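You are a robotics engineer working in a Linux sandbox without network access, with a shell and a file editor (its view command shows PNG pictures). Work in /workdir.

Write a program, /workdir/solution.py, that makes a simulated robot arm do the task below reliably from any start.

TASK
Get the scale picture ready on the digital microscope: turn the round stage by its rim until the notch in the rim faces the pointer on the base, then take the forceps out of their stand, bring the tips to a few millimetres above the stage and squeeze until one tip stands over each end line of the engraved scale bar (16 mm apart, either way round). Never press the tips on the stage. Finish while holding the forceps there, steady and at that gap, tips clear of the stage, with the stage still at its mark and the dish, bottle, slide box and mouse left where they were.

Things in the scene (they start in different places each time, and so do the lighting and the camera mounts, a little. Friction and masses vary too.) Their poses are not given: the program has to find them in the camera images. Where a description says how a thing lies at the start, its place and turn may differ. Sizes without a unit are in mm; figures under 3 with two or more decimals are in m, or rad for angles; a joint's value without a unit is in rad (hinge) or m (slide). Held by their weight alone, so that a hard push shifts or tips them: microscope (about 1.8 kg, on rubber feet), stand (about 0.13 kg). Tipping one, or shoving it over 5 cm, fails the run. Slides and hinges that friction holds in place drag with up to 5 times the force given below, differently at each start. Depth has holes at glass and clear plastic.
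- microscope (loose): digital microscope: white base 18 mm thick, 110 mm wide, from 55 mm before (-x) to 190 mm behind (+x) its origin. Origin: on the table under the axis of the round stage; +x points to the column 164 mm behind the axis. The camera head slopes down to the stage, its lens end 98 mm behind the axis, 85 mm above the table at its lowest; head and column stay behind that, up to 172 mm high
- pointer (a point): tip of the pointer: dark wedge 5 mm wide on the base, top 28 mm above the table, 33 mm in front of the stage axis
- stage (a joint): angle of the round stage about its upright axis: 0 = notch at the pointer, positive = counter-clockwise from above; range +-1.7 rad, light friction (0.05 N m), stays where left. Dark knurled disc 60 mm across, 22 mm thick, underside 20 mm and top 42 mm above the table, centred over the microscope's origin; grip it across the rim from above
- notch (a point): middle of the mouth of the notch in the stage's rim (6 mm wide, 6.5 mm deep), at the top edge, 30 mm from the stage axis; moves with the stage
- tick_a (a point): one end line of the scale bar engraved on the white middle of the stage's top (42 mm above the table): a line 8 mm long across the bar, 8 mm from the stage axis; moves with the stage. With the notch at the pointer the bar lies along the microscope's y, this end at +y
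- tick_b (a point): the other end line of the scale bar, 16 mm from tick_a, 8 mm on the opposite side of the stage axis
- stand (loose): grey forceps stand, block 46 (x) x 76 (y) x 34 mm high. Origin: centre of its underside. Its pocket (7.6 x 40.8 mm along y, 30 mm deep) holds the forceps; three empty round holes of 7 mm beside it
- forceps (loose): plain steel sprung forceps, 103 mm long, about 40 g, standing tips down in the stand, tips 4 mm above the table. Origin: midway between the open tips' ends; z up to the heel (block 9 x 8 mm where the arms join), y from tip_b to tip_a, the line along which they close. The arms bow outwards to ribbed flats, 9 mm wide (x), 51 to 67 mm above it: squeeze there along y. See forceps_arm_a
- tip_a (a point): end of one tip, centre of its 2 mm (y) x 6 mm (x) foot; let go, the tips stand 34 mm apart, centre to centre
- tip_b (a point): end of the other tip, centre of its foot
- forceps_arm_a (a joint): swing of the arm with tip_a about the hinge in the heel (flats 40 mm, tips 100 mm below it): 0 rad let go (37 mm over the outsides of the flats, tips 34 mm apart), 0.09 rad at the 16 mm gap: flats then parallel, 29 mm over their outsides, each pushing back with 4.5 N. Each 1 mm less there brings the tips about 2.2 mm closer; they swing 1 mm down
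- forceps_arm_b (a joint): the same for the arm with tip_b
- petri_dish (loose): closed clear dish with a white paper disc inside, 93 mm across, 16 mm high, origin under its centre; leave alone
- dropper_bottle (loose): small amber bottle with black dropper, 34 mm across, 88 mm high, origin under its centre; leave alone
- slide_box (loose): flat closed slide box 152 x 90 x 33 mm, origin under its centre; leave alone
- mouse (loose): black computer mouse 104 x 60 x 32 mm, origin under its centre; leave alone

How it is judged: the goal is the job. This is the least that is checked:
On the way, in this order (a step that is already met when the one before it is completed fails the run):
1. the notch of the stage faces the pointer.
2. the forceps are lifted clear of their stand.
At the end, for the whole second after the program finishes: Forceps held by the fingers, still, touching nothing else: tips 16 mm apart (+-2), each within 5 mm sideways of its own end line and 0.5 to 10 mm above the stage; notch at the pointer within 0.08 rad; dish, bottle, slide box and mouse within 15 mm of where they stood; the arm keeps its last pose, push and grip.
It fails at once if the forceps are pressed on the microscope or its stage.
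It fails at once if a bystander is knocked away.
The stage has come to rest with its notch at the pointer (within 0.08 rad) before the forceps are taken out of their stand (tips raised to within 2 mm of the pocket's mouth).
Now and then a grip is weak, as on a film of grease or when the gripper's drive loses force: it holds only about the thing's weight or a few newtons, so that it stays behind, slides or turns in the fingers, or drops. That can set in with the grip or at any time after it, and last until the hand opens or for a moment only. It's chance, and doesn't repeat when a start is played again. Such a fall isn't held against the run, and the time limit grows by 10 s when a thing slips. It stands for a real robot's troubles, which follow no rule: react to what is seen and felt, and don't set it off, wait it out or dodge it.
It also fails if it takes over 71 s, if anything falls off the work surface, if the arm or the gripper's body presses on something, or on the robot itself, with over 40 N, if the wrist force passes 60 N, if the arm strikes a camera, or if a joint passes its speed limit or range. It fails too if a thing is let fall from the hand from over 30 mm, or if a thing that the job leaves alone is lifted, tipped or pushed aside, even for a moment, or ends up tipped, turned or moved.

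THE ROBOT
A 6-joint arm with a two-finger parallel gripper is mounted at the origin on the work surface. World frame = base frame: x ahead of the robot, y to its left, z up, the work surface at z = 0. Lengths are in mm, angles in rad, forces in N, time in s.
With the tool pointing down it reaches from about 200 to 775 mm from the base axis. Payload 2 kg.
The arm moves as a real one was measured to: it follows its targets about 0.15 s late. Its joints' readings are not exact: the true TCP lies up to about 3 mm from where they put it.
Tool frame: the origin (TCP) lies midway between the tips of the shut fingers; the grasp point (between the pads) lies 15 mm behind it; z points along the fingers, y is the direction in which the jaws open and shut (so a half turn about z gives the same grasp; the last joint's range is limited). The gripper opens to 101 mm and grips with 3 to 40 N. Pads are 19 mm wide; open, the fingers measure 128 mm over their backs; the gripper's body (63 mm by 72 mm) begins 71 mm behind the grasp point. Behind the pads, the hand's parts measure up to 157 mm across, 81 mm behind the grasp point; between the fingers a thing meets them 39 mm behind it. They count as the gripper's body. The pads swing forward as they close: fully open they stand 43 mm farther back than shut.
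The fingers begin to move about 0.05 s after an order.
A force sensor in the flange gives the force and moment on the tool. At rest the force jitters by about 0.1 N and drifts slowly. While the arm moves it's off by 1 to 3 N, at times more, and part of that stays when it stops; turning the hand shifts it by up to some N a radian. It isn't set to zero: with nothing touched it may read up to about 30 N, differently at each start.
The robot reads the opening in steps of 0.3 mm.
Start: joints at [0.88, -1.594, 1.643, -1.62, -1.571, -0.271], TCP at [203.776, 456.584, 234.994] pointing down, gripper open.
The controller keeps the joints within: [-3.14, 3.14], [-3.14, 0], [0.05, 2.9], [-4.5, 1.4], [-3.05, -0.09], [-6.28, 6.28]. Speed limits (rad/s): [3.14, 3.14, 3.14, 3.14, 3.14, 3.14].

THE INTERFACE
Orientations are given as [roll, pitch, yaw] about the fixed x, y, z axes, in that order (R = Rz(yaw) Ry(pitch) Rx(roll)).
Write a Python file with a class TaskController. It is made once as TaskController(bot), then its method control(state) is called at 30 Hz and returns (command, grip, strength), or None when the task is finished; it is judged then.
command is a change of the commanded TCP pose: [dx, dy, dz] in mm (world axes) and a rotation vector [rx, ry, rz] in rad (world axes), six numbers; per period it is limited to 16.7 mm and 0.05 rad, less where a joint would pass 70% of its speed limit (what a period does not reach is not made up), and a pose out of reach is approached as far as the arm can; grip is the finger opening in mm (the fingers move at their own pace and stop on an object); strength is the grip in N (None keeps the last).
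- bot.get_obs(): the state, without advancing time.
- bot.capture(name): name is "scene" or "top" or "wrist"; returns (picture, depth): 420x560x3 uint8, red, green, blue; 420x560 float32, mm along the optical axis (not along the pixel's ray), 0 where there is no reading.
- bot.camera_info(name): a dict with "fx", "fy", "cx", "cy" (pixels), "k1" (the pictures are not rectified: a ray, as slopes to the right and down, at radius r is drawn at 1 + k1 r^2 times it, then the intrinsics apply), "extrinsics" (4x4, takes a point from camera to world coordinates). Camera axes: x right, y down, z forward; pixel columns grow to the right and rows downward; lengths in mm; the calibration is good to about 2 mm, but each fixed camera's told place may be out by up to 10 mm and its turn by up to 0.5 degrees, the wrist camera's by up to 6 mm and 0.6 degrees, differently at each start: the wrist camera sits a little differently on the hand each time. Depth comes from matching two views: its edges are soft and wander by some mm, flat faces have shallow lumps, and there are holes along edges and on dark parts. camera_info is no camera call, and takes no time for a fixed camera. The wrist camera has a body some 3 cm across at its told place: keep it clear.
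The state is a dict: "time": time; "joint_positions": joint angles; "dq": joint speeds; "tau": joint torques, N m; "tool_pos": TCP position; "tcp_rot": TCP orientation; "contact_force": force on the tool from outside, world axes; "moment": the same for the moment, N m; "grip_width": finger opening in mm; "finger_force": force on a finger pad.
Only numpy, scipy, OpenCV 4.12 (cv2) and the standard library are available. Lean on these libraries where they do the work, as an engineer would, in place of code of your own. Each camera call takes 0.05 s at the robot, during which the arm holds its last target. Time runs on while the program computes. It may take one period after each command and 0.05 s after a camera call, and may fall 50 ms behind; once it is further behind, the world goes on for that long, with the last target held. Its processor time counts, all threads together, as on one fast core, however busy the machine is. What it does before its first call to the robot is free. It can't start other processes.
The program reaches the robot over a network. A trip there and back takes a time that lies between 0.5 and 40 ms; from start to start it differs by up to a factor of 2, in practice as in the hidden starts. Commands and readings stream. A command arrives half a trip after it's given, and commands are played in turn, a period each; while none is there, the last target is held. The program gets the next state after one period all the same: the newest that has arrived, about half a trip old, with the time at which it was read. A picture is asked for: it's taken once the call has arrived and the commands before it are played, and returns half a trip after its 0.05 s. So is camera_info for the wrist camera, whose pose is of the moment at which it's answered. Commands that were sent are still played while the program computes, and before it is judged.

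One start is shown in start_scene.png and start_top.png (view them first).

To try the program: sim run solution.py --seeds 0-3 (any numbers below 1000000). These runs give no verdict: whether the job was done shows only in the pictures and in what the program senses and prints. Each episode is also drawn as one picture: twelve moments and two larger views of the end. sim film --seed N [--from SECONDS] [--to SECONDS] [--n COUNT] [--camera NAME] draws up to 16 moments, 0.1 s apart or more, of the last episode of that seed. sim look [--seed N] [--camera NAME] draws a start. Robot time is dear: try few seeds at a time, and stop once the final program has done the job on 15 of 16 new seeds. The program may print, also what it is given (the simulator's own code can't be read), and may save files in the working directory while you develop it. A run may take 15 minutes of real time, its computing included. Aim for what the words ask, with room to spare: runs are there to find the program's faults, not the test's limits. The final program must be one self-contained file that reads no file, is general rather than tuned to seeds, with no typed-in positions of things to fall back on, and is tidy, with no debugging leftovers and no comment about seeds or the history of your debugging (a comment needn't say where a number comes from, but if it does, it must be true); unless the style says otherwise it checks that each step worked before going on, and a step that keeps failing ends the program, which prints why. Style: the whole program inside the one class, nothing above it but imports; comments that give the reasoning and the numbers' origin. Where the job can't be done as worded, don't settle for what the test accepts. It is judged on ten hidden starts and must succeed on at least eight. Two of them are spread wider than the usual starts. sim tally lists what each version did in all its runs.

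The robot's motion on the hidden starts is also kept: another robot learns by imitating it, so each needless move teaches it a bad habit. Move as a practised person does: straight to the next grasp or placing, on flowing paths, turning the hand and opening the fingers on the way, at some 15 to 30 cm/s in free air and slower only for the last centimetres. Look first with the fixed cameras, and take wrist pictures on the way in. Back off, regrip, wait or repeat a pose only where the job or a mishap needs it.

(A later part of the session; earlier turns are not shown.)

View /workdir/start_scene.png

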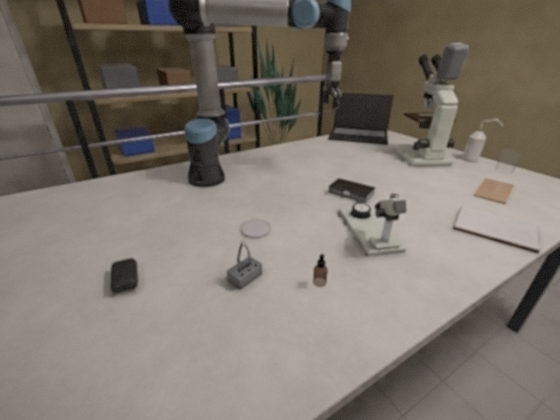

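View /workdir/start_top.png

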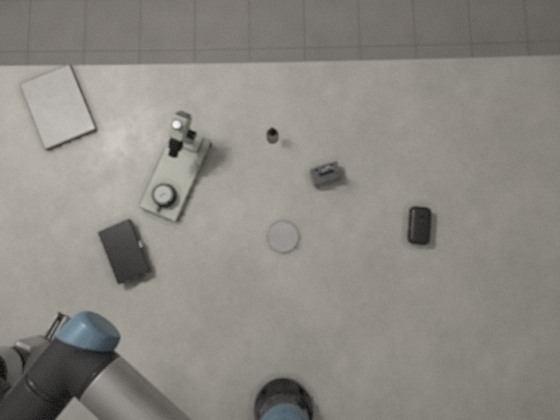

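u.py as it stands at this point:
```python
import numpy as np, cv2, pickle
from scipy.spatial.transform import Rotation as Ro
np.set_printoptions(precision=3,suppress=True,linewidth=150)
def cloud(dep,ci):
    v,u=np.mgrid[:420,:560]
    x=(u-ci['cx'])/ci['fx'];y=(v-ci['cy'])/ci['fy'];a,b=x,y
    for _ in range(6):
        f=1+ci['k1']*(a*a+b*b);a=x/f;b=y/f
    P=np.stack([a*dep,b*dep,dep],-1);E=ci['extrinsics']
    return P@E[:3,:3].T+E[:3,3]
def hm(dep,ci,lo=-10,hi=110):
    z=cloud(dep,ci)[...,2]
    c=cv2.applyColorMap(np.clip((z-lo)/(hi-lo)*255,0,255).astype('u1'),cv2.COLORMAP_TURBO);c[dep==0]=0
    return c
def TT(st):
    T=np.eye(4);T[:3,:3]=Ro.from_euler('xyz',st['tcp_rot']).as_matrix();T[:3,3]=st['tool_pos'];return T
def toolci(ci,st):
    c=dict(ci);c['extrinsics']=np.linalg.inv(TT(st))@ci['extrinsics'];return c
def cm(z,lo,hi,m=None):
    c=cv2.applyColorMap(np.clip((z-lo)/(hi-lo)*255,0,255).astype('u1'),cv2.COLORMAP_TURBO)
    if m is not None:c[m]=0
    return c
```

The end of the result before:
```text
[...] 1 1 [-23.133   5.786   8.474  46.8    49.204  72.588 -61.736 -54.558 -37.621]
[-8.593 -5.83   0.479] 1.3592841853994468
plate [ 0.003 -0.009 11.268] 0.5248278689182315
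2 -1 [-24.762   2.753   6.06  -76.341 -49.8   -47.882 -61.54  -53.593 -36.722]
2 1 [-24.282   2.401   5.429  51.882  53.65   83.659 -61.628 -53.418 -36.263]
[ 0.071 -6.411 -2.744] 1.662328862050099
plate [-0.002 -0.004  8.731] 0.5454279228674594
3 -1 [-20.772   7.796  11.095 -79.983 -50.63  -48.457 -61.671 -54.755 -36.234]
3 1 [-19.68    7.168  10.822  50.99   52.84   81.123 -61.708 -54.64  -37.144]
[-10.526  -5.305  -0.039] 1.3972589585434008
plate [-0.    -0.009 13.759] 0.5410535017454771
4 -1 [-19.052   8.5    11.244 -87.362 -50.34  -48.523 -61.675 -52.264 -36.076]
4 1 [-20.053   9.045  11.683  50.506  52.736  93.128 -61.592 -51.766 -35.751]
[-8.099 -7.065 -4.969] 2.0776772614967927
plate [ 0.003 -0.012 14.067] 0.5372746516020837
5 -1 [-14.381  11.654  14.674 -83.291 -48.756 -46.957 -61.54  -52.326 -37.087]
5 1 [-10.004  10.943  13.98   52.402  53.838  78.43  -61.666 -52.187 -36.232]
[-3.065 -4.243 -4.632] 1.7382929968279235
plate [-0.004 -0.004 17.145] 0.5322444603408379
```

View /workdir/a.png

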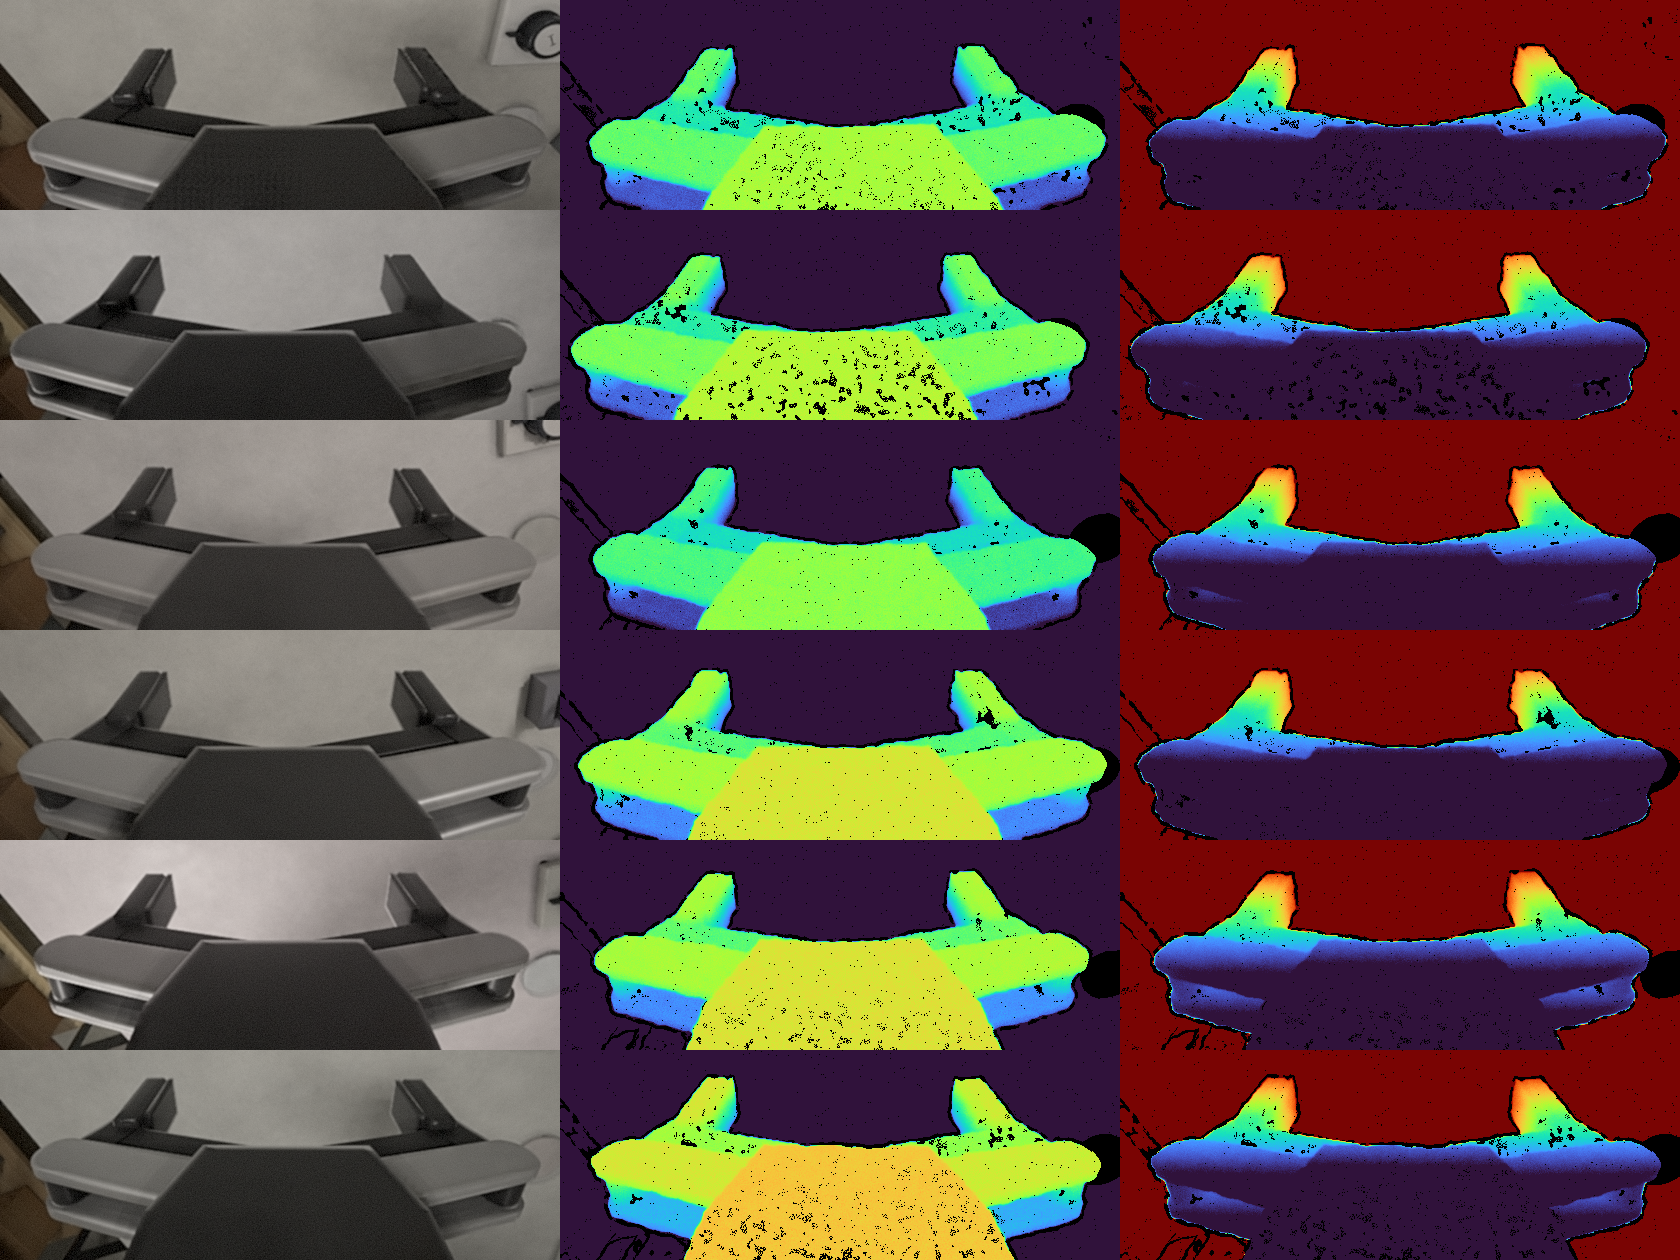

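```bash
cd /workdir; cat > base.txt <<'E'
import cv2
import numpy as np
import pickle
from scipy import ndimage, optimize
from scipy.spatial.transform import Rotation


class TaskController:
    DT = 1 / 30
    def __init__(self, bot):
        self.bot = bot
        self.job = None
        self.log=[];self.pics={}

    def control(self, state):
        self.state = state
        if self.job is None:
            self.pos = np.array(state["tool_pos"], float)
            self.rot = Rotation.from_euler("xyz", state["tcp_rot"])
            self.grip, self.strength = 101.0, 20.0
            self.job = self.run()
        self.log.append((dict(state),self.pos.copy(),self.grip))
        r=next(self.job, None)
        if r is None: pickle.dump((self.log,self.pics),open('d/r_%d.pkl'%int(self.pics['top'][2]['extrinsics'][0][3]*1000),'wb'))
        return r
    def snap(self,tag,n='wrist'):
        self.pics[tag]=(*self.bot.capture(n),self.bot.camera_info(n),self.bot.get_obs());return self.pics[tag]
    def step(self,pos,rot):
        c=np.r_[pos-self.pos,(rot*self.rot.inv()).as_rotvec()]
        self.pos,self.rot=pos,rot
        return c,self.grip,self.strength
    def wait(self,t):
        for _ in range(round(t*30)): yield self.step(self.pos,self.rot)
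    def move(self,p,yaw,v=250):
        p=np.array(p,float);r=Rotation.from_euler('xyz',[np.pi,0,yaw]);p0,r0=self.pos,self.rot
        w=(r*r0.inv()).as_rotvec()
        n=int(30*max(1.6*np.linalg.norm(p-p0)/v,1.6*np.linalg.norm(w)/1.1,.4))
        for i in range(1,n+1):
            s=(1-np.cos(np.pi*i/n))/2
            yield self.step(p0+s*(p-p0),Rotation.from_rotvec(s*w)*r0)
    @staticmethod
    def rays(info):
        v, u = np.mgrid[:420, :560].astype(np.float32)
        x, y = (u - info["cx"]) / info["fx"], (v - info["cy"]) / info["fy"]
        r2 = x*x+y*y; f=1
        for _ in range(3):
            f = 1 + info["k1"] * r2 / f**2
        return np.dstack([x / f, y / f, np.ones_like(x)])
    def survey(self,depth,info):
        E=info['extrinsics']
        P=(self.rays(info)*depth[...,None])@E[:3,:3].T+E[:3,3]
        reach=np.hypot(P[...,0],P[...,1])
        ok=(depth>0)&(reach>200)&(reach<1000)
        Q=P[ok&(abs(P[...,2])<30)][::20]
        A=np.c_[Q[:,:2],np.ones(len(Q))];keep=np.ones(len(Q),bool)
        for tol in (10,6,5):
            c=np.linalg.lstsq(A[keep],Q[keep,2],rcond=None)[0];keep=abs(A@c-Q[:,2])<tol
        P[...,2]-=P[...,:2]@c[:2]+c[2]
        h=cv2.medianBlur(np.where(ok,P[...,2],0).astype('f4'),3)
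        def blobs(m):
            lab,n=ndimage.label(m);out=[]
            for i,sl in enumerate(ndimage.find_objects(lab)):
                q=P[sl][(lab[sl]==i+1)&ok[sl]]
                if len(q)>=60: out.append(q)
            return out
        def rect(q):
            c,(a,b),t=cv2.minAreaRect(q[:,:2].astype('f4'));t=np.radians(t)
            return (np.array(c),a,b,t) if a<b else (np.array(c),b,a,t+np.pi/2)
        heads=[q[:,:2].mean(0) for q in blobs(h>110) if q[:,2].max()<210 and len(q)>200]
        best=(1e9,)
        for q in blobs(h>31):
            c,a,b,t=rect(q)
            for hd in heads:
                cost=abs(a-60)+abs(b-60)+abs(np.linalg.norm(hd-c)-145)/2+abs(np.median(q[:,2])-42)
                if cost<best[0]: best=(cost,c,np.arctan2(*(hd-c)[::-1]),a,b,np.linalg.norm(hd-c))
        print('mic',best);mic=best
        best=(1e9,)
        for q in blobs(h>20):
            low=q[q[:,2]<42]
            if len(low)<50: continue
            c,a,b,t=rect(low);cost=abs(a-46)+abs(b-76)+(0 if (q[:,2]>50).sum()>3 else 15)
            print('  ',c,a,b,(q[:,2]>50).sum(),cost)
            if cost<best[0]: best=(cost,c,(t+np.pi/2)%np.pi-np.pi/2)
        print('stand',best)
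        return mic[1],mic[2],best[1],best[2]
E
cat base.txt - > probe1.py <<'E'
    def run(self):
        _,d,ci,_=self.snap('top','top');self.snap('start')
        m,my,s,sy=self.survey(d,ci)
        yield from self.move([*m,200],my+np.pi)
        for tag,z,dy in (('m1',90,0),('m2',60,0),('m3',60,1.2),('m4',60,-1.2)):
            yield from self.move([*m,z],my+np.pi+dy);yield from self.wait(.5);self.snap(tag)
        yield from self.move([*m,80],my+np.pi)
        for g in (80,60,45,29,0):
            self.grip=g;yield from self.wait(.8);self.snap('g%d'%g)
        self.grip=60
        yield from self.move([*m,190],my+np.pi)
        yield from self.move([*s,190],sy+np.pi)
        for tag,z in (('s1',150),('s2',115)):
            yield from self.move([*s,z],sy+np.pi);yield from self.wait(.5);self.snap(tag)
E
python3 -c "
from u import *;import time
from probe1 import *
for i in range(6):
    d=pickle.load(open(f'd/s{i}.pkl','rb'));t=time.time();TaskController(None).survey(*d['top'][1:]);print(time.time()-t)
"
```

```text
mic (np.float64(10.04003817156542), array([489.228, 196.932]), np.float64(-0.40466382848522264), 55.54826354980469, 60.33616638183594, np.float64(154.5359870413578))
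   [623.409 148.633] 96.07202911376953 126.13312530517578 826 100.20515441894531
   [536.778 -64.142] 49.311397552490234 79.35154724121094 68 6.662944793701172
   [489.116 378.331] 94.92720794677734 153.91702270507812 0 141.84423065185547
   [495.827 193.226] 83.23287963867188 91.0324478149414 0 67.26532745361328
   [ 491.494 -373.664] 54.114070892333984 96.12592315673828 0 43.239994049072266
stand (6.662944793701172, array([536.778, -64.142]), np.float64(0.7755553197455973))
0.021838903427124023
mic (np.float64(10.888701180394158), array([ 478.164, -174.757]), np.float64(-0.09638998459478346), 54.20696258544922, 57.945804595947266, np.float64(150.87575385071725))
   [ 620.51  -192.791] 88.4229736328125 189.67613220214844 719 156.09910583496094
   [521.548 351.831] 51.40277099609375 81.47358703613281 76 10.876358032226562
   [ 474.611 -177.224] 72.05415344238281 82.7144775390625 0 47.76863098144531
   [ 456.712 -355.948] 60.77031707763672 99.4033432006836 0 53.17366027832031
   [404.798 445.698] 98.04739379882812 156.91969299316406 0 147.9670867919922
stand (10.876358032226562, array([521.548, 351.831]), np.float64(-0.3679218298649536))
0.014926671981811523
mic (np.float64(12.142789063142999), array([506.175, 256.67 ]), np.float64(-0.1973563593973314), 56.601078033447266, 61.606964111328125, np.float64(157.50110961156076))
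   [577.815 244.767] 102.91929626464844 252.42047119140625 693 233.3397674560547
   [ 552.599 -197.322] 50.660362243652344 75.09489440917969 53 5.565467834472656
   [429.852 418.107] 99.7083511352539 153.76039123535156 0 146.46874237060547
   [ 452.134 -357.711] 52.85603332519531 95.72615051269531 0 41.582183837890625
stand (5.565467834472656, array([ 552.599, -197.322]), np.float64(-0.46157621723436115))
0.016031503677368164
mic (np.float64(14.131333059468027), array([ 515.304, -291.444]), np.float64(0.2960783741025741), 55.20118713378906, 57.746822357177734, np.float64(156.90441020459173))
   [ 648.093 -244.675] 55.740943908691406 102.85758972167969 767 36.598533630371094
   [ 519.195 -291.961] 70.78194427490234 86.02301025390625 0 49.804954528808594
   [439.516 400.503] 98.18968963623047 156.36825561523438 0 147.55794525146484
   [489.564 115.442] 48.78480529785156 73.22391510009766 25 5.560890197753906
   [ 449.841 -422.438] 58.31775665283203 101.32183074951172 0 52.63958740234375
stand (5.560890197753906, array([489.564, 115.442]), np.float64(-0.24556688832289808))
0.014727354049682617
mic (np.float64(9.688441000954498), array([535.893, 127.055]), np.float64(-0.23138319056122975), 56.093814849853516, 57.63051986694336, np.float64(151.09105734092225))
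   [679.896  98.967] 80.72429656982422 101.97489166259766 713 60.699188232421875
   [ 609.315 -206.711] 52.08132553100586 79.79019165039062 61 9.871517181396484
   [534.574 130.603] 84.42314147949219 89.18148803710938 0 66.60462951660156
   [448.2   405.459] 95.9146499633789 150.51966857910156 0 139.43431854248047
   [ 434.346 -385.343] 57.1694450378418 100.20966339111328 0 50.37910842895508
stand (9.871517181396484, array([ 609.315, -206.711]), np.float64(-0.10758664803312978))
0.014795541763305664
mic (np.float64(6.530342461328921), array([ 530.228, -257.545]), np.float64(-0.3172510141050082), 56.71018600463867, 60.7738037109375, np.float64(148.52077800754762))
   [ 662.671 -304.65 ] 92.50776672363281 101.92686462402344 771 72.43463134765625
   [ 547.323 -273.455] 90.90663146972656 120.07120513916016 1 103.97783660888672
   [470.799 427.863] 91.28436279296875 158.02130126953125 0 142.3056640625
   [490.697 297.061] 45.11582946777344 82.33370208740234 56 7.217872619628906
   [ 437.042 -365.922] 57.039241790771484 99.4736099243164 0 49.51285171508789
stand (7.217872619628906, array([490.697, 297.061]), np.float64(-0.3983690848175572))
0.013634443283081055
```

```bash
cd /workdir; sim run probe1.py --seeds 0-3 | grep -v '^       '; i=0; for f in 353295 329953 344726 358342; do mv d/r_$f.pkl d/q$i.pkl; i=$((i+1)); done
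python3 -c "
from u import *
l,p=pickle.load(open('d/q0.pkl','rb'))
ks=['m1','m2','m3','g29','s1','s2']
r=[np.hstack([p[k][0][...,::-1] for k in ks[:3]]),np.hstack([hm(*p[k][1:3],-5,60) for k in ks[:3]]),np.hstack([p[k][0][...,::-1] for k in ks[3:]]),np.hstack([hm(*p[k][1:3]) for k in ks[3:]])]
cv2.imwrite('a.png',np.vstack(r))"
```

View /workdir/a.png

```text
seed 0: ran (23.34 s, 0.06 s of it while the program computed)
  peaks (forces smoothed over 0.04 s; joint_speed as a share of its limit): {'wrist_N': 1.0, 'joint_speed': 0.49}
  printed:
    mic (np.float64(10.04003817156542), array([489.22802734, 196.93156433]), np.float64(-0.40466382848522264), 55.54826354980469, 60.33616638183594, np.float64(154.5359870413578))
    stand (6.662944793701172, array([536.77819824, -64.14186096]), np.float64(0.7755553197455973))
seed 1: ran (26.87 s)
  peaks (forces smoothed over 0.04 s; joint_speed as a share of its limit): {'wrist_N': 1.01, 'joint_speed': 0.43}
  printed:
    mic (np.float64(10.888701180394158), array([ 478.16415405, -174.75689697]), np.float64(-0.09638998459478346), 54.20696258544922, 57.945804595947266, np.float64(150.87575385071725))
    stand (10.876358032226562, array([521.54785156, 351.83050537]), np.float64(-0.3679218298649536))
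seed 2: ran (24.7 s)
  peaks (forces smoothed over 0.04 s; joint_speed as a share of its limit): {'wrist_N': 0.99, 'joint_speed': 0.47}
  printed:
    mic (np.float64(12.142789063142999), array([506.17468262, 256.6696167 ]), np.float64(-0.1973563593973314), 56.601078033447266, 61.606964111328125, np.float64(157.50110961156076))
    stand (5.565467834472656, array([ 552.5994873 , -197.32199097]), np.float64(-0.46157621723436115))
seed 3: ran (26.72 s)
  peaks (forces smoothed over 0.04 s; joint_speed as a share of its limit): {'wrist_N': 1.0, 'joint_speed': 0.43}
  printed:
    mic (np.float64(14.131333059468027), array([ 515.30432129, -291.44421387]), np.float64(0.2960783741025741), 55.20118713378906, 57.746822357177734, np.float64(156.90441020459173))
    stand (5.560890197753906, array([489.56359863, 115.442276  ]), np.float64(-0.24556688832289808))
seed 0 drawn, picture: /workdir/pics/film_10_0.png
seed 1 drawn, picture: /workdir/pics/film_10_1.png
seed 2 drawn, picture: /workdir/pics/film_10_2.png
seed 3 drawn, picture: /workdir/pics/film_10_3.png
4 run
```

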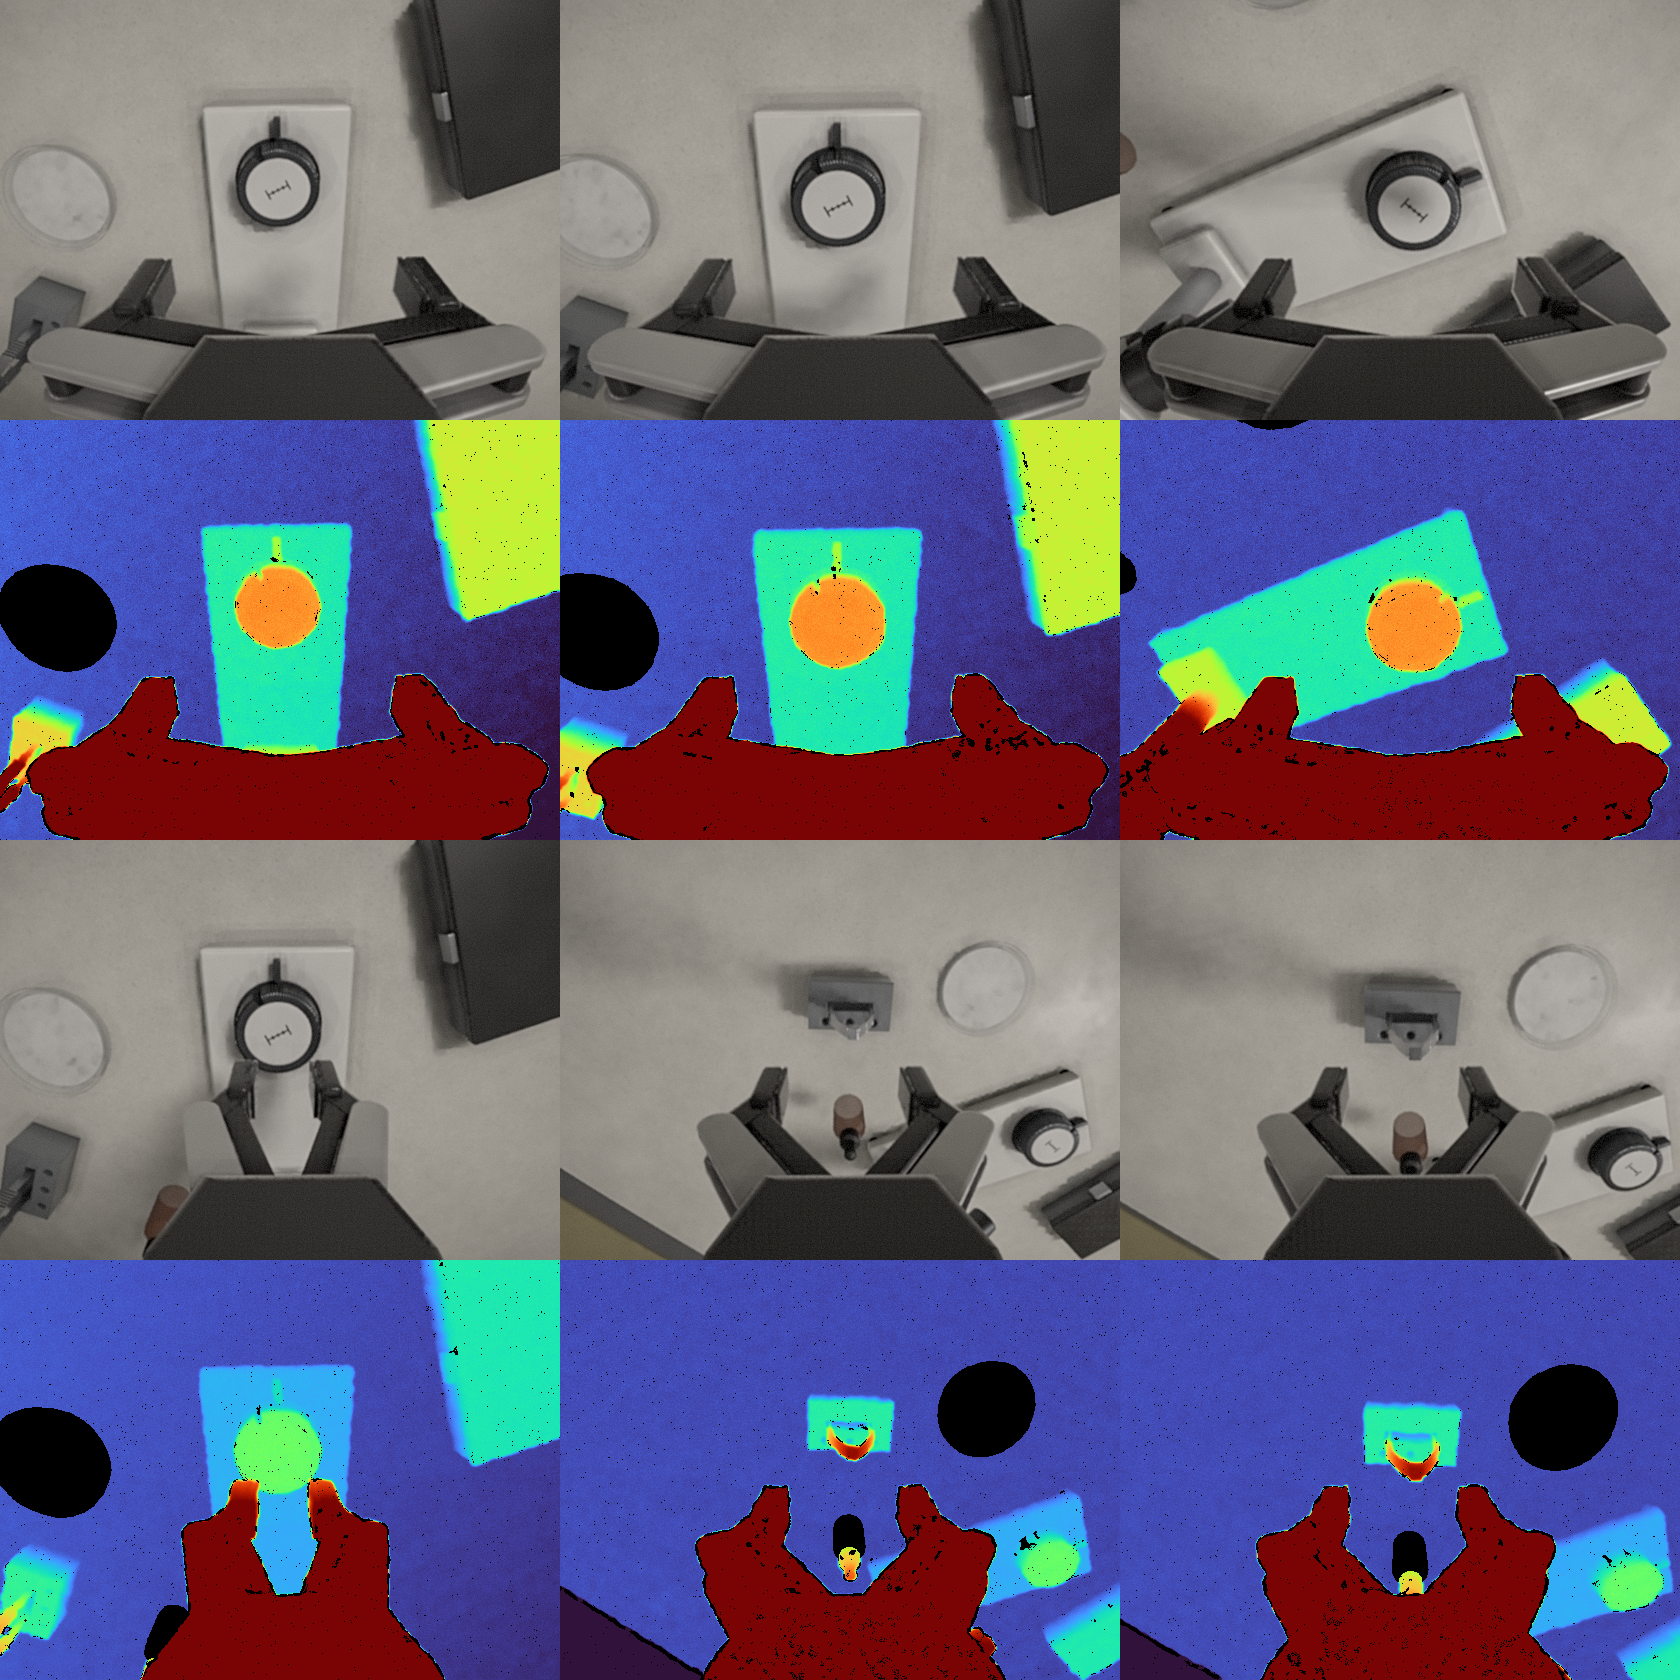

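```bash
cd /workdir; ls . d; python3 -c "
from u import *
r=[]
for i in range(4):
    l,p=pickle.load(open(f'd/q{i}.pkl','rb'))
    z=lambda a:cv2.resize(a[110:270,200:360],None,fx=2.6,fy=2.6,interpolation=cv2.INTER_CUBIC)
    r.append(np.hstack([z(p['m2'][0][...,::-1]),z(hm(*p['m2'][1:3],-5,60)),z(p['s2'][0][...,::-1]),z(hm(*p['s2'][1:3]))]))
    print([(k,round(p[k][3]['grip_width'],2)) for k in p if k[0]=='g'])
cv2.imwrite('a.png',np.vstack(r))
l,p=pickle.load(open(f'd/q2.pkl','rb'))
r=[]
for k in ('m1','g80','g60','g45','g29','g0'):
    im,dep,ci,st=p[k];P=cloud(dep,toolci(ci,st));m=(dep>0)&(P[...,2]<15)&(P[...,0]>-3)
    o=np.full((560,560,3),255,'u1')
    for q,c in zip(P[m],im[m]): cv2.circle(o,(int(280+q[1]*3.5),int(60-q[2]*3.5)),1,[int(x) for x in c],-1)
    for z in range(0,140,10): cv2.line(o,(270,int(60+z*3.5)),(290,int(60+z*3.5)),(0,0,255))
    r.append(o)
cv2.imwrite('b.png',np.vstack([np.hstack(r[:3]),np.hstack(r[3:])]))
"
```

View /workdir/a.png

View /workdir/b.png

```text
.:
a.png
b.png
base.txt
c.png
d
pics
probe0.py
probe1.py
start_scene.png
start_top.png
u.py

d:
q0.pkl
q1.pkl
q2.pkl
q3.pkl
s0.pkl
s1.pkl
s2.pkl
s3.pkl
s4.pkl
s5.pkl
[('g80', 79.93), ('g60', 60.02), ('g45', 45.1), ('g29', 28.92), ('g0', -0.0)]
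[('g80', 79.93), ('g60', 60.02), ('g45', 45.1), ('g29', 28.92), ('g0', -0.0)]
[('g80', 79.93), ('g60', 60.02), ('g45', 45.1), ('g29', 28.92), ('g0', -0.0)]
[('g80', 79.93), ('g60', 60.02), ('g45', 45.1), ('g29', 28.92), ('g0', -0.0)]
```

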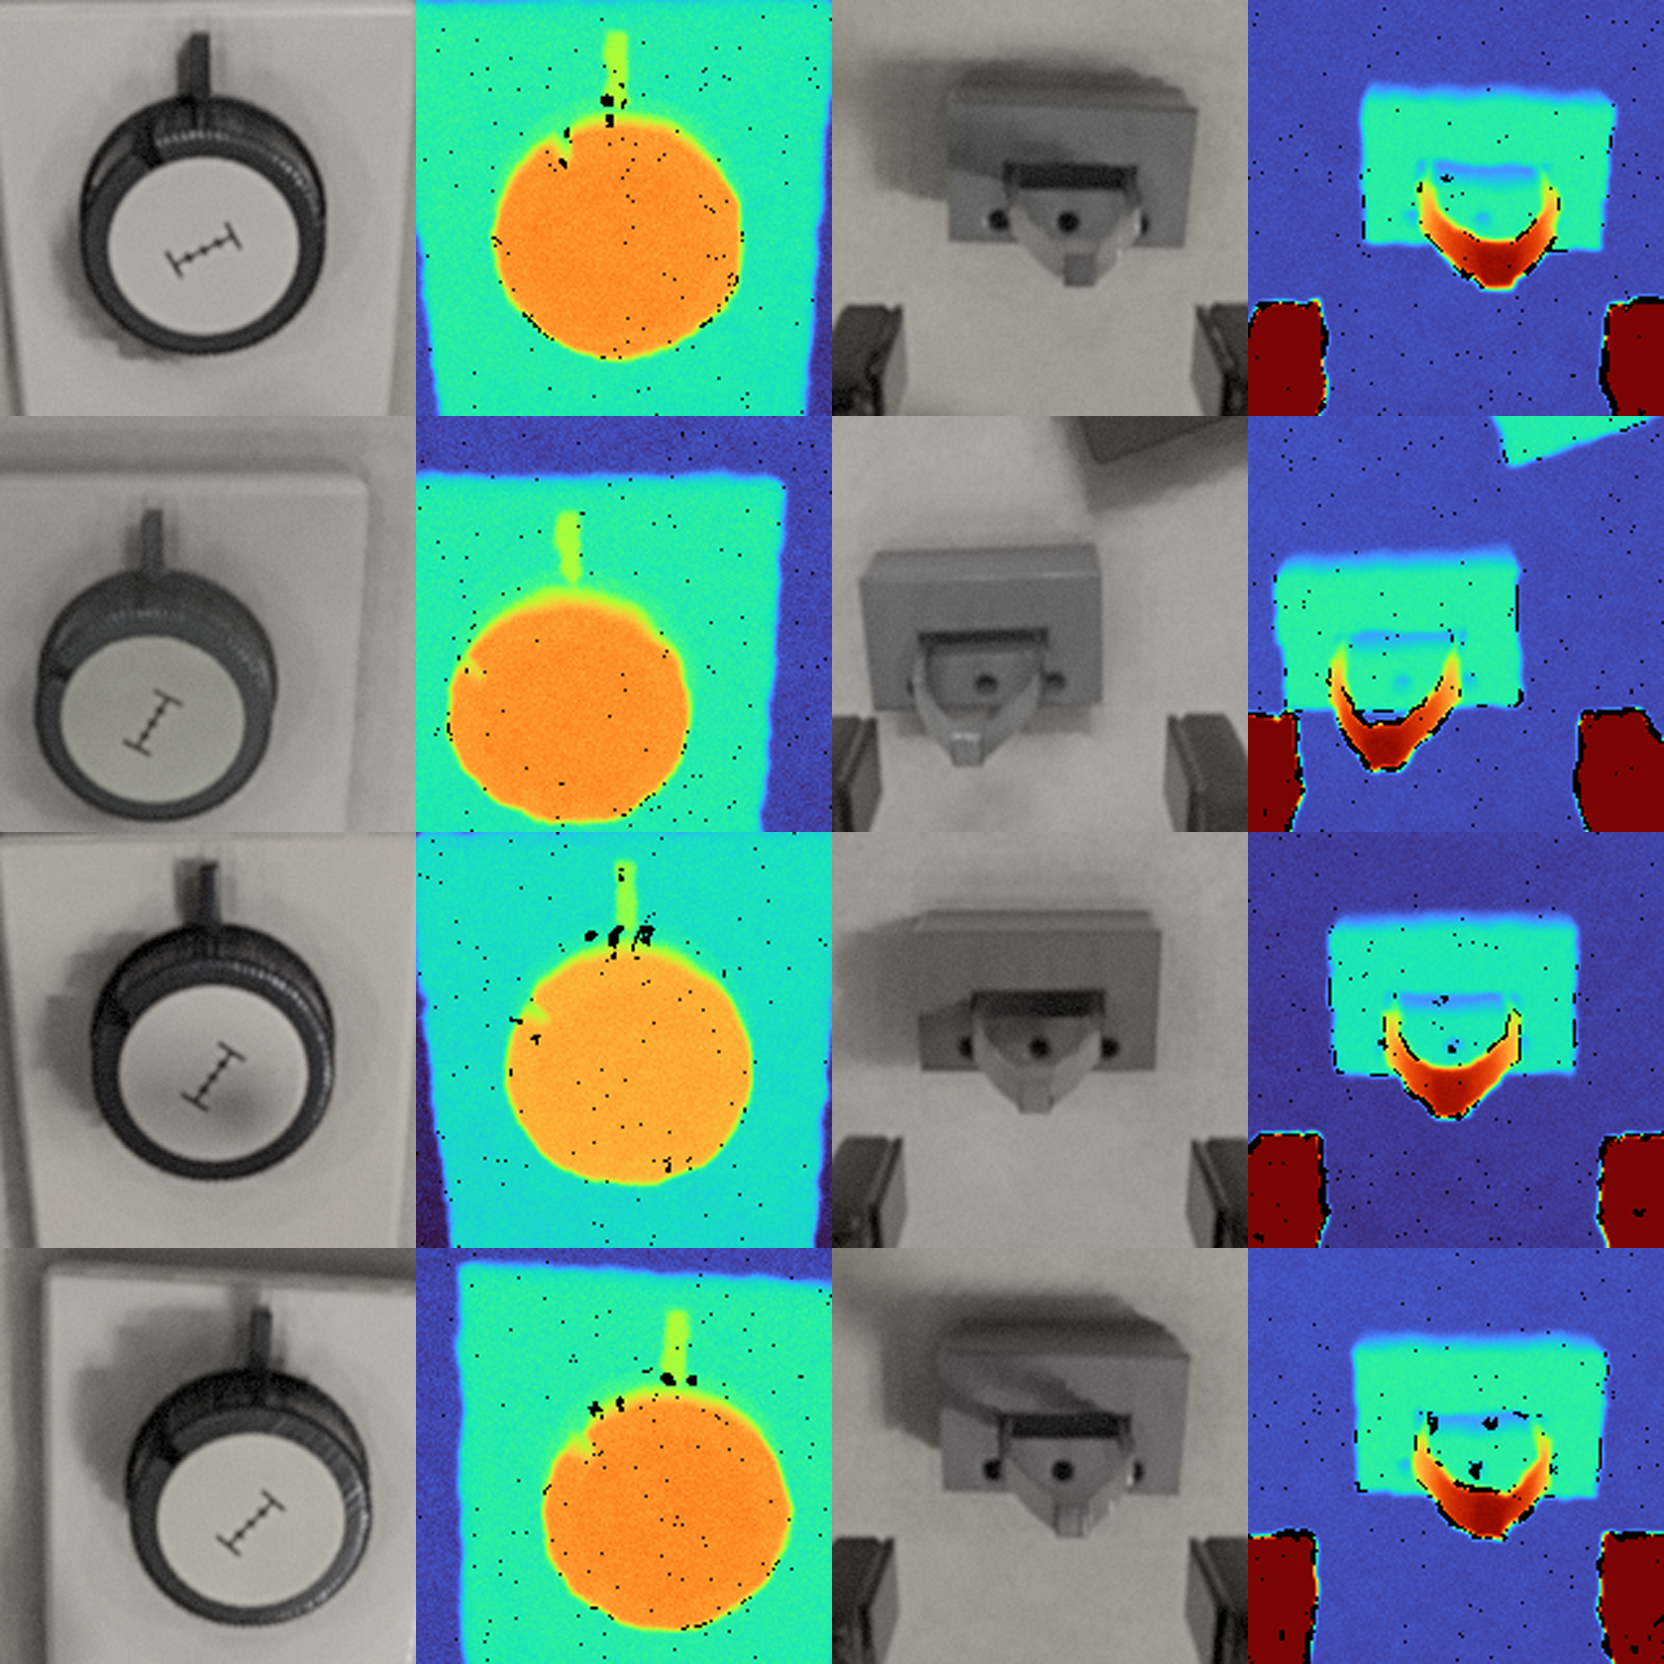

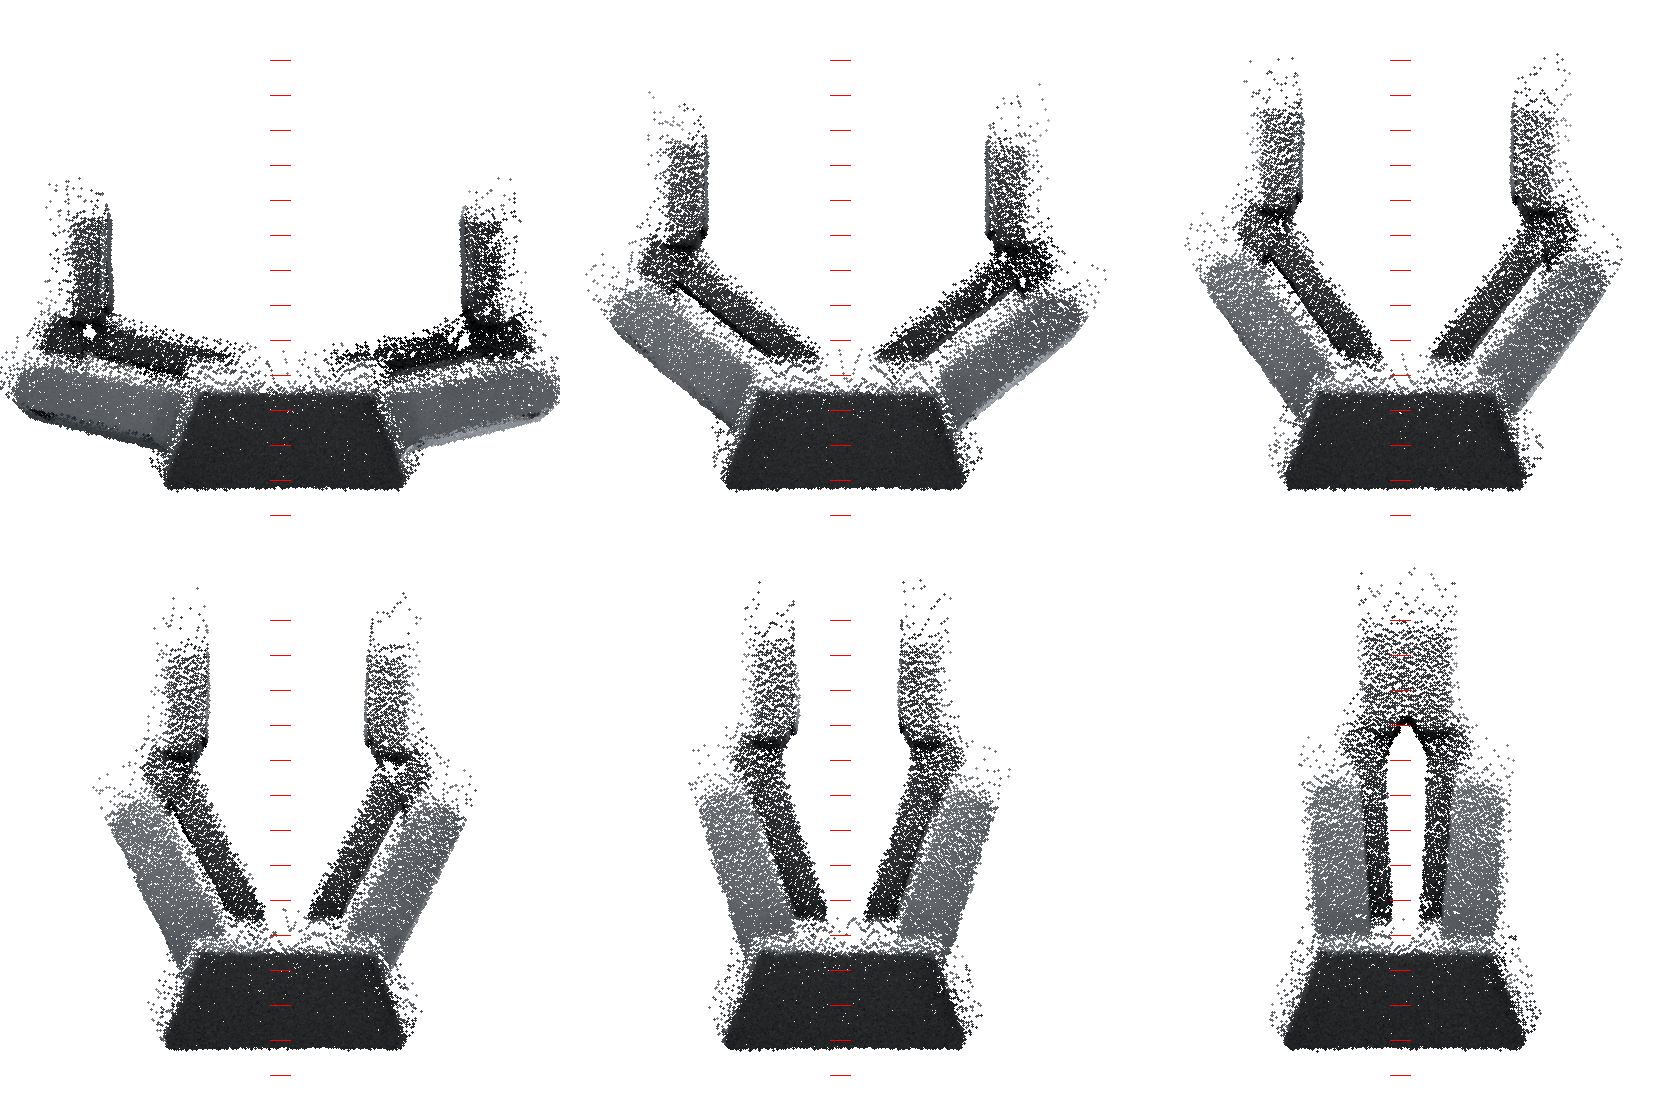

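```bash
cd /workdir; cat > t1.py <<'E'
from u import *
from scipy import ndimage, optimize
def proj(P,ci):
    E=ci['extrinsics'];c=(P-E[:3,3])@E[:3,:3];s=c[...,:2]/c[...,2:]
    s=s*(1+ci['k1']*(s*s).sum(-1,keepdims=True));return s[...,1]*ci['fy']+ci['cy'],s[...,0]*ci['fx']+ci['cx']
def samp(img,P,ci): return ndimage.map_coordinates(img,proj(P,ci),order=1)
def cal(im,dep,ci,st,rot=True):
    c=toolci(ci,st);E=c['extrinsics'];P=cloud(dep,c);ok=dep>0
    Q=P[ok&(abs(P[...,2]-st['tool_pos'][2])<15)][::10];A=np.c_[Q[:,:2],np.ones(len(Q))];k=np.linalg.lstsq(A,Q[:,2])[0]
    if rot: E[:3,:3]=Ro.from_rotvec([-k[1],k[0],0]).as_matrix()@E[:3,:3]
    P=cloud(dep,c);x,y,z=P.transpose(2,0,1)
    px=np.median(x[ok&(abs(y)<15)&(z<-102)&(z>-120)])
    face=ok&(abs(z+57)<7)&(abs(x-px+13)<4)
    yl,yr=np.median(y[face&(abs(y+50)<10)]),np.median(y[face&(abs(y-50)<10)]);py=(yl+yr)/2
    pz=np.percentile(z[ok&(abs(y-py)<18)&(abs(x-px)<1)&(z<-70)],99.5)
    return c,(px,py,pz,yr-yl),k
def stage(im,dep,ci,g):
    P=cloud(dep,ci);m=(dep>0)&(np.linalg.norm(P[...,:2]-g,axis=-1)<60)&(abs(P[...,2]-42)<7)
    z=np.median(P[m,2]);c=P[m&(abs(P[...,2]-z)<2),:2].mean(0);gr=im.mean(2)
    a=np.linspace(0,2*np.pi,90,endpoint=False);u=np.c_[np.cos(a),np.sin(a),0*a];r=np.arange(17,28,.1)
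    pr=samp(gr,np.r_[c,z]+u[:,None]*r[:,None],ci);e=r[ndimage.gaussian_filter1d(pr,5,axis=1,order=1).argmin(1)]
    pts=c+u[:,:2]*e[:,None]
    f=optimize.least_squares(lambda p:np.linalg.norm(pts-p[:2],axis=1)-p[2],[*c,23],loss='cauchy',f_scale=.3)
    return np.r_[f.x,z]
if __name__=='__main__':
  for i in range(4):
    l,p=pickle.load(open(f'd/q{i}.pkl','rb'))
    c,f,k=cal(*p['start']);print(i,np.array(f),k*[1e3,1e3,1])
    for t in ('m1','m3','m4'): r=cal(*p[t]);print('    ',np.array(r[1]),r[2]*[1e3,1e3,1])
    c['extrinsics'][:3,3]-=np.array(f[:3])-[13,0,-92]
    A=[];b=[]
    for t in ('m1','m2','m3','m4'):
        im,dep,ci,st=p[t];ci=dict(ci);ci['extrinsics']=TT(st)@c['extrinsics'];s=stage(im,dep,ci,st['tool_pos'][:2]);print('  ',t,s)
        if t!='m1':A.append(np.c_[np.eye(2),TT(st)[:2,:2]]);b.append(s[:2])
    print('  tool offset',np.linalg.lstsq(np.vstack(A),np.hstack(b))[0][2:])
    for t,w in (('g0',0),('g29',29),('g45',45),('g60',60),('g80',80),('m1',100.8)):
        im,dep,ci,st=p[t];P=cloud(dep,c);sb={0:0,29:3.5,45:7,60:12,80:21,100.8:43}[w]
        m=(dep>0)&(abs(abs(P[...,1])-w/2-6)<2)&(abs(P[...,2]+sb+12)<6);fx=np.median(P[m,0])
        zs=np.arange(-sb-8,-sb+8,.1);pr=sum(samp(im.mean(2),np.c_[0*zs+fx,0*zs+sg*(w/2+d),zs],c) for sg in(-1,1) for d in (4,5,6,7))
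        print('   ',t,round(fx,2),round(zs[ndimage.gaussian_filter1d(pr,5,order=1).argmax()],2),end='')
    print()
  g=np.array([(s['time'],s['grip_width'],gg,s['finger_force']) for s,_,gg in l]);j=np.argmax(g[:,2]==80);print(g[j:j+45])
E
python3 t1.py
```

```text
0 [ 10.959   4.238 -96.416 101.251] [  9.182  10.089 235.326]
     [ 10.158   4.176 -97.846 101.021] [-4.727 10.571 90.182]
     [ 10.426   3.405 -97.277 101.112] [ 0.002  3.135 60.172]
     [ 10.725   4.523 -96.982 101.103] [ 4.675 13.76  60.096]
   m1 [479.71  198.093  22.956  37.178]
   m2 [480.022 197.942  22.89   37.17 ]
   m3 [480.005 198.078  22.872  37.204]
   m4 [479.959 197.833  22.846  37.155]
  tool offset [-0.122  0.025]
    g0 9.55 1.5    g29 9.76 -1.9    g45 9.83 -5.4    g60 10.04 -10.6    g80 9.98 -20.2    m1 9.94 -42.1
1 [ 12.088  -2.384 -96.024 100.372] [  8.72    5.294 234.507]
     [ 11.408  -3.135 -96.98  100.394] [-2.223 -1.478 90.003]
     [ 11.966  -3.419 -96.308 100.307] [ 6.255 -3.097 60.092]
     [ 11.387  -2.452 -96.96  100.46 ] [-1.935  5.239 60.069]
   m1 [ 484.519 -184.858   22.708   37.457]
   m2 [ 484.796 -185.076   22.68    37.361]
   m3 [ 484.43  -184.964   22.711   37.405]
   m4 [ 484.815 -185.391   22.668   37.38 ]
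  tool offset [-0.214  0.222]
    g0 10.04 0.3    g29 9.85 -2.1    g45 9.65 -5.8    g60 9.77 -10.3    g80 10.09 -20.6    m1 9.66 -41.8
2 [  9.229   1.647 -94.478 100.957] [  5.897  -2.686 237.724]
     [  8.85    1.496 -94.999 101.084] [-0.335 -4.345 91.58 ]
     [  9.698   1.672 -93.782 100.904] [13.699 -3.108 60.343]
     [  9.313   1.421 -94.351 101.011] [ 7.858 -4.803 61.224]
   m1 [495.785 258.534  22.966  37.006]
   m2 [496.089 258.445  22.902  36.994]
   m3 [495.967 258.583  22.618  36.981]
   m4 [495.899 258.148  22.98   36.886]
  tool offset [-0.233  0.032]
    g0 9.7 1.4    g29 9.44 -0.9    g45 9.7 -5.2    g60 9.81 -10.1    g80 9.83 -20.0    m1 9.53 -41.5
3 [ 14.62    2.071 -97.071 100.809] [  9.079   7.41  235.04 ]
     [ 14.18    1.062 -97.808 100.755] [ 0.783 -2.229 90.119]
     [ 14.639   1.358 -97.072 100.875] [ 9.507  0.542 59.932]
     [ 13.939   1.651 -98.081 100.672] [-2.533  3.575 59.912]
   m1 [ 513.5   -280.93    22.909   36.875]
   m2 [ 513.754 -281.05    22.855   36.823]
   m3 [ 513.296 -281.127   22.85    36.725]
   m4 [ 513.99  -281.33    22.849   36.909]
  tool offset [-0.217  0.31 ]
    g0 9.83 1.5    g29 9.87 -1.6    g45 9.85 -5.2    g60 9.79 -10.1    g80 9.99 -20.3    m1 9.85 -41.9
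[[ 15.733 100.764  80.      0.   ]
 [ 15.767 100.764  80.      0.   ]
 [ 15.8    99.209  80.      0.   ]
 [ 15.833  97.032  80.      0.   ]
 [ 15.867  94.544  80.      0.   ]
 [ 15.9    91.745  80.      0.   ]
 [ 15.933  88.324  80.      0.   ]
 [ 15.967  84.903  80.      0.   ]
 [ 16.     80.86   80.      0.   ]
 [ 16.033  79.927  80.      0.   ]
 [ 16.067  79.927  80.      0.   ]
 [ 16.1    79.927  80.      0.   ]
 [ 16.133  79.927  80.      0.   ]
 [ 16.167  79.927  80.      0.   ]
 [ 16.2    79.927  80.      0.   ]
 [ 16.233  79.927  80.      0.   ]
 [ 16.267  79.927  80.      0.   ]
 [ 16.3    79.927  80.      0.   ]
 [ 16.333  79.927  80.      0.   ]
 [ 16.367  79.927  80.      0.   ]
 [ 16.4    79.927  80.      0.   ]
 [ 16.433  79.927  80.      0.   ]
 [ 16.467  79.927  80.      0.   ]
 [ 16.5    79.927  80.      0.   ]
 [ 16.625  79.927  60.      0.   ]
 [ 16.658  79.927  60.      0.   ]
 [ 16.692  77.128  60.      0.   ]
 [ 16.725  72.774  60.      0.   ]
 [ 16.758  68.731  60.      0.   ]
 [ 16.792  64.377  60.      0.   ]
 [ 16.825  60.645  60.      0.   ]
 [ 16.858  60.023  60.      0.   ]
 [ 16.892  60.023  60.      0.   ]
 [ 16.925  60.023  60.      0.   ]
 [ 16.958  60.023  60.      0.   ]
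 [ 16.992  60.023  60.      0.   ]
 [ 17.025  60.023  60.      0.   ]
 [ 17.058  60.023  60.      0.   ]
 [ 17.092  60.023  60.      0.   ]
 [ 17.125  60.023  60.      0.   ]
 [ 17.158  60.023  60.      0.   ]
 [ 17.192  60.023  60.      0.   ]
 [ 17.225  60.023  60.      0.   ]
 [ 17.258  60.023  60.      0.   ]
 [ 17.292  60.023  60.      0.   ]]
```

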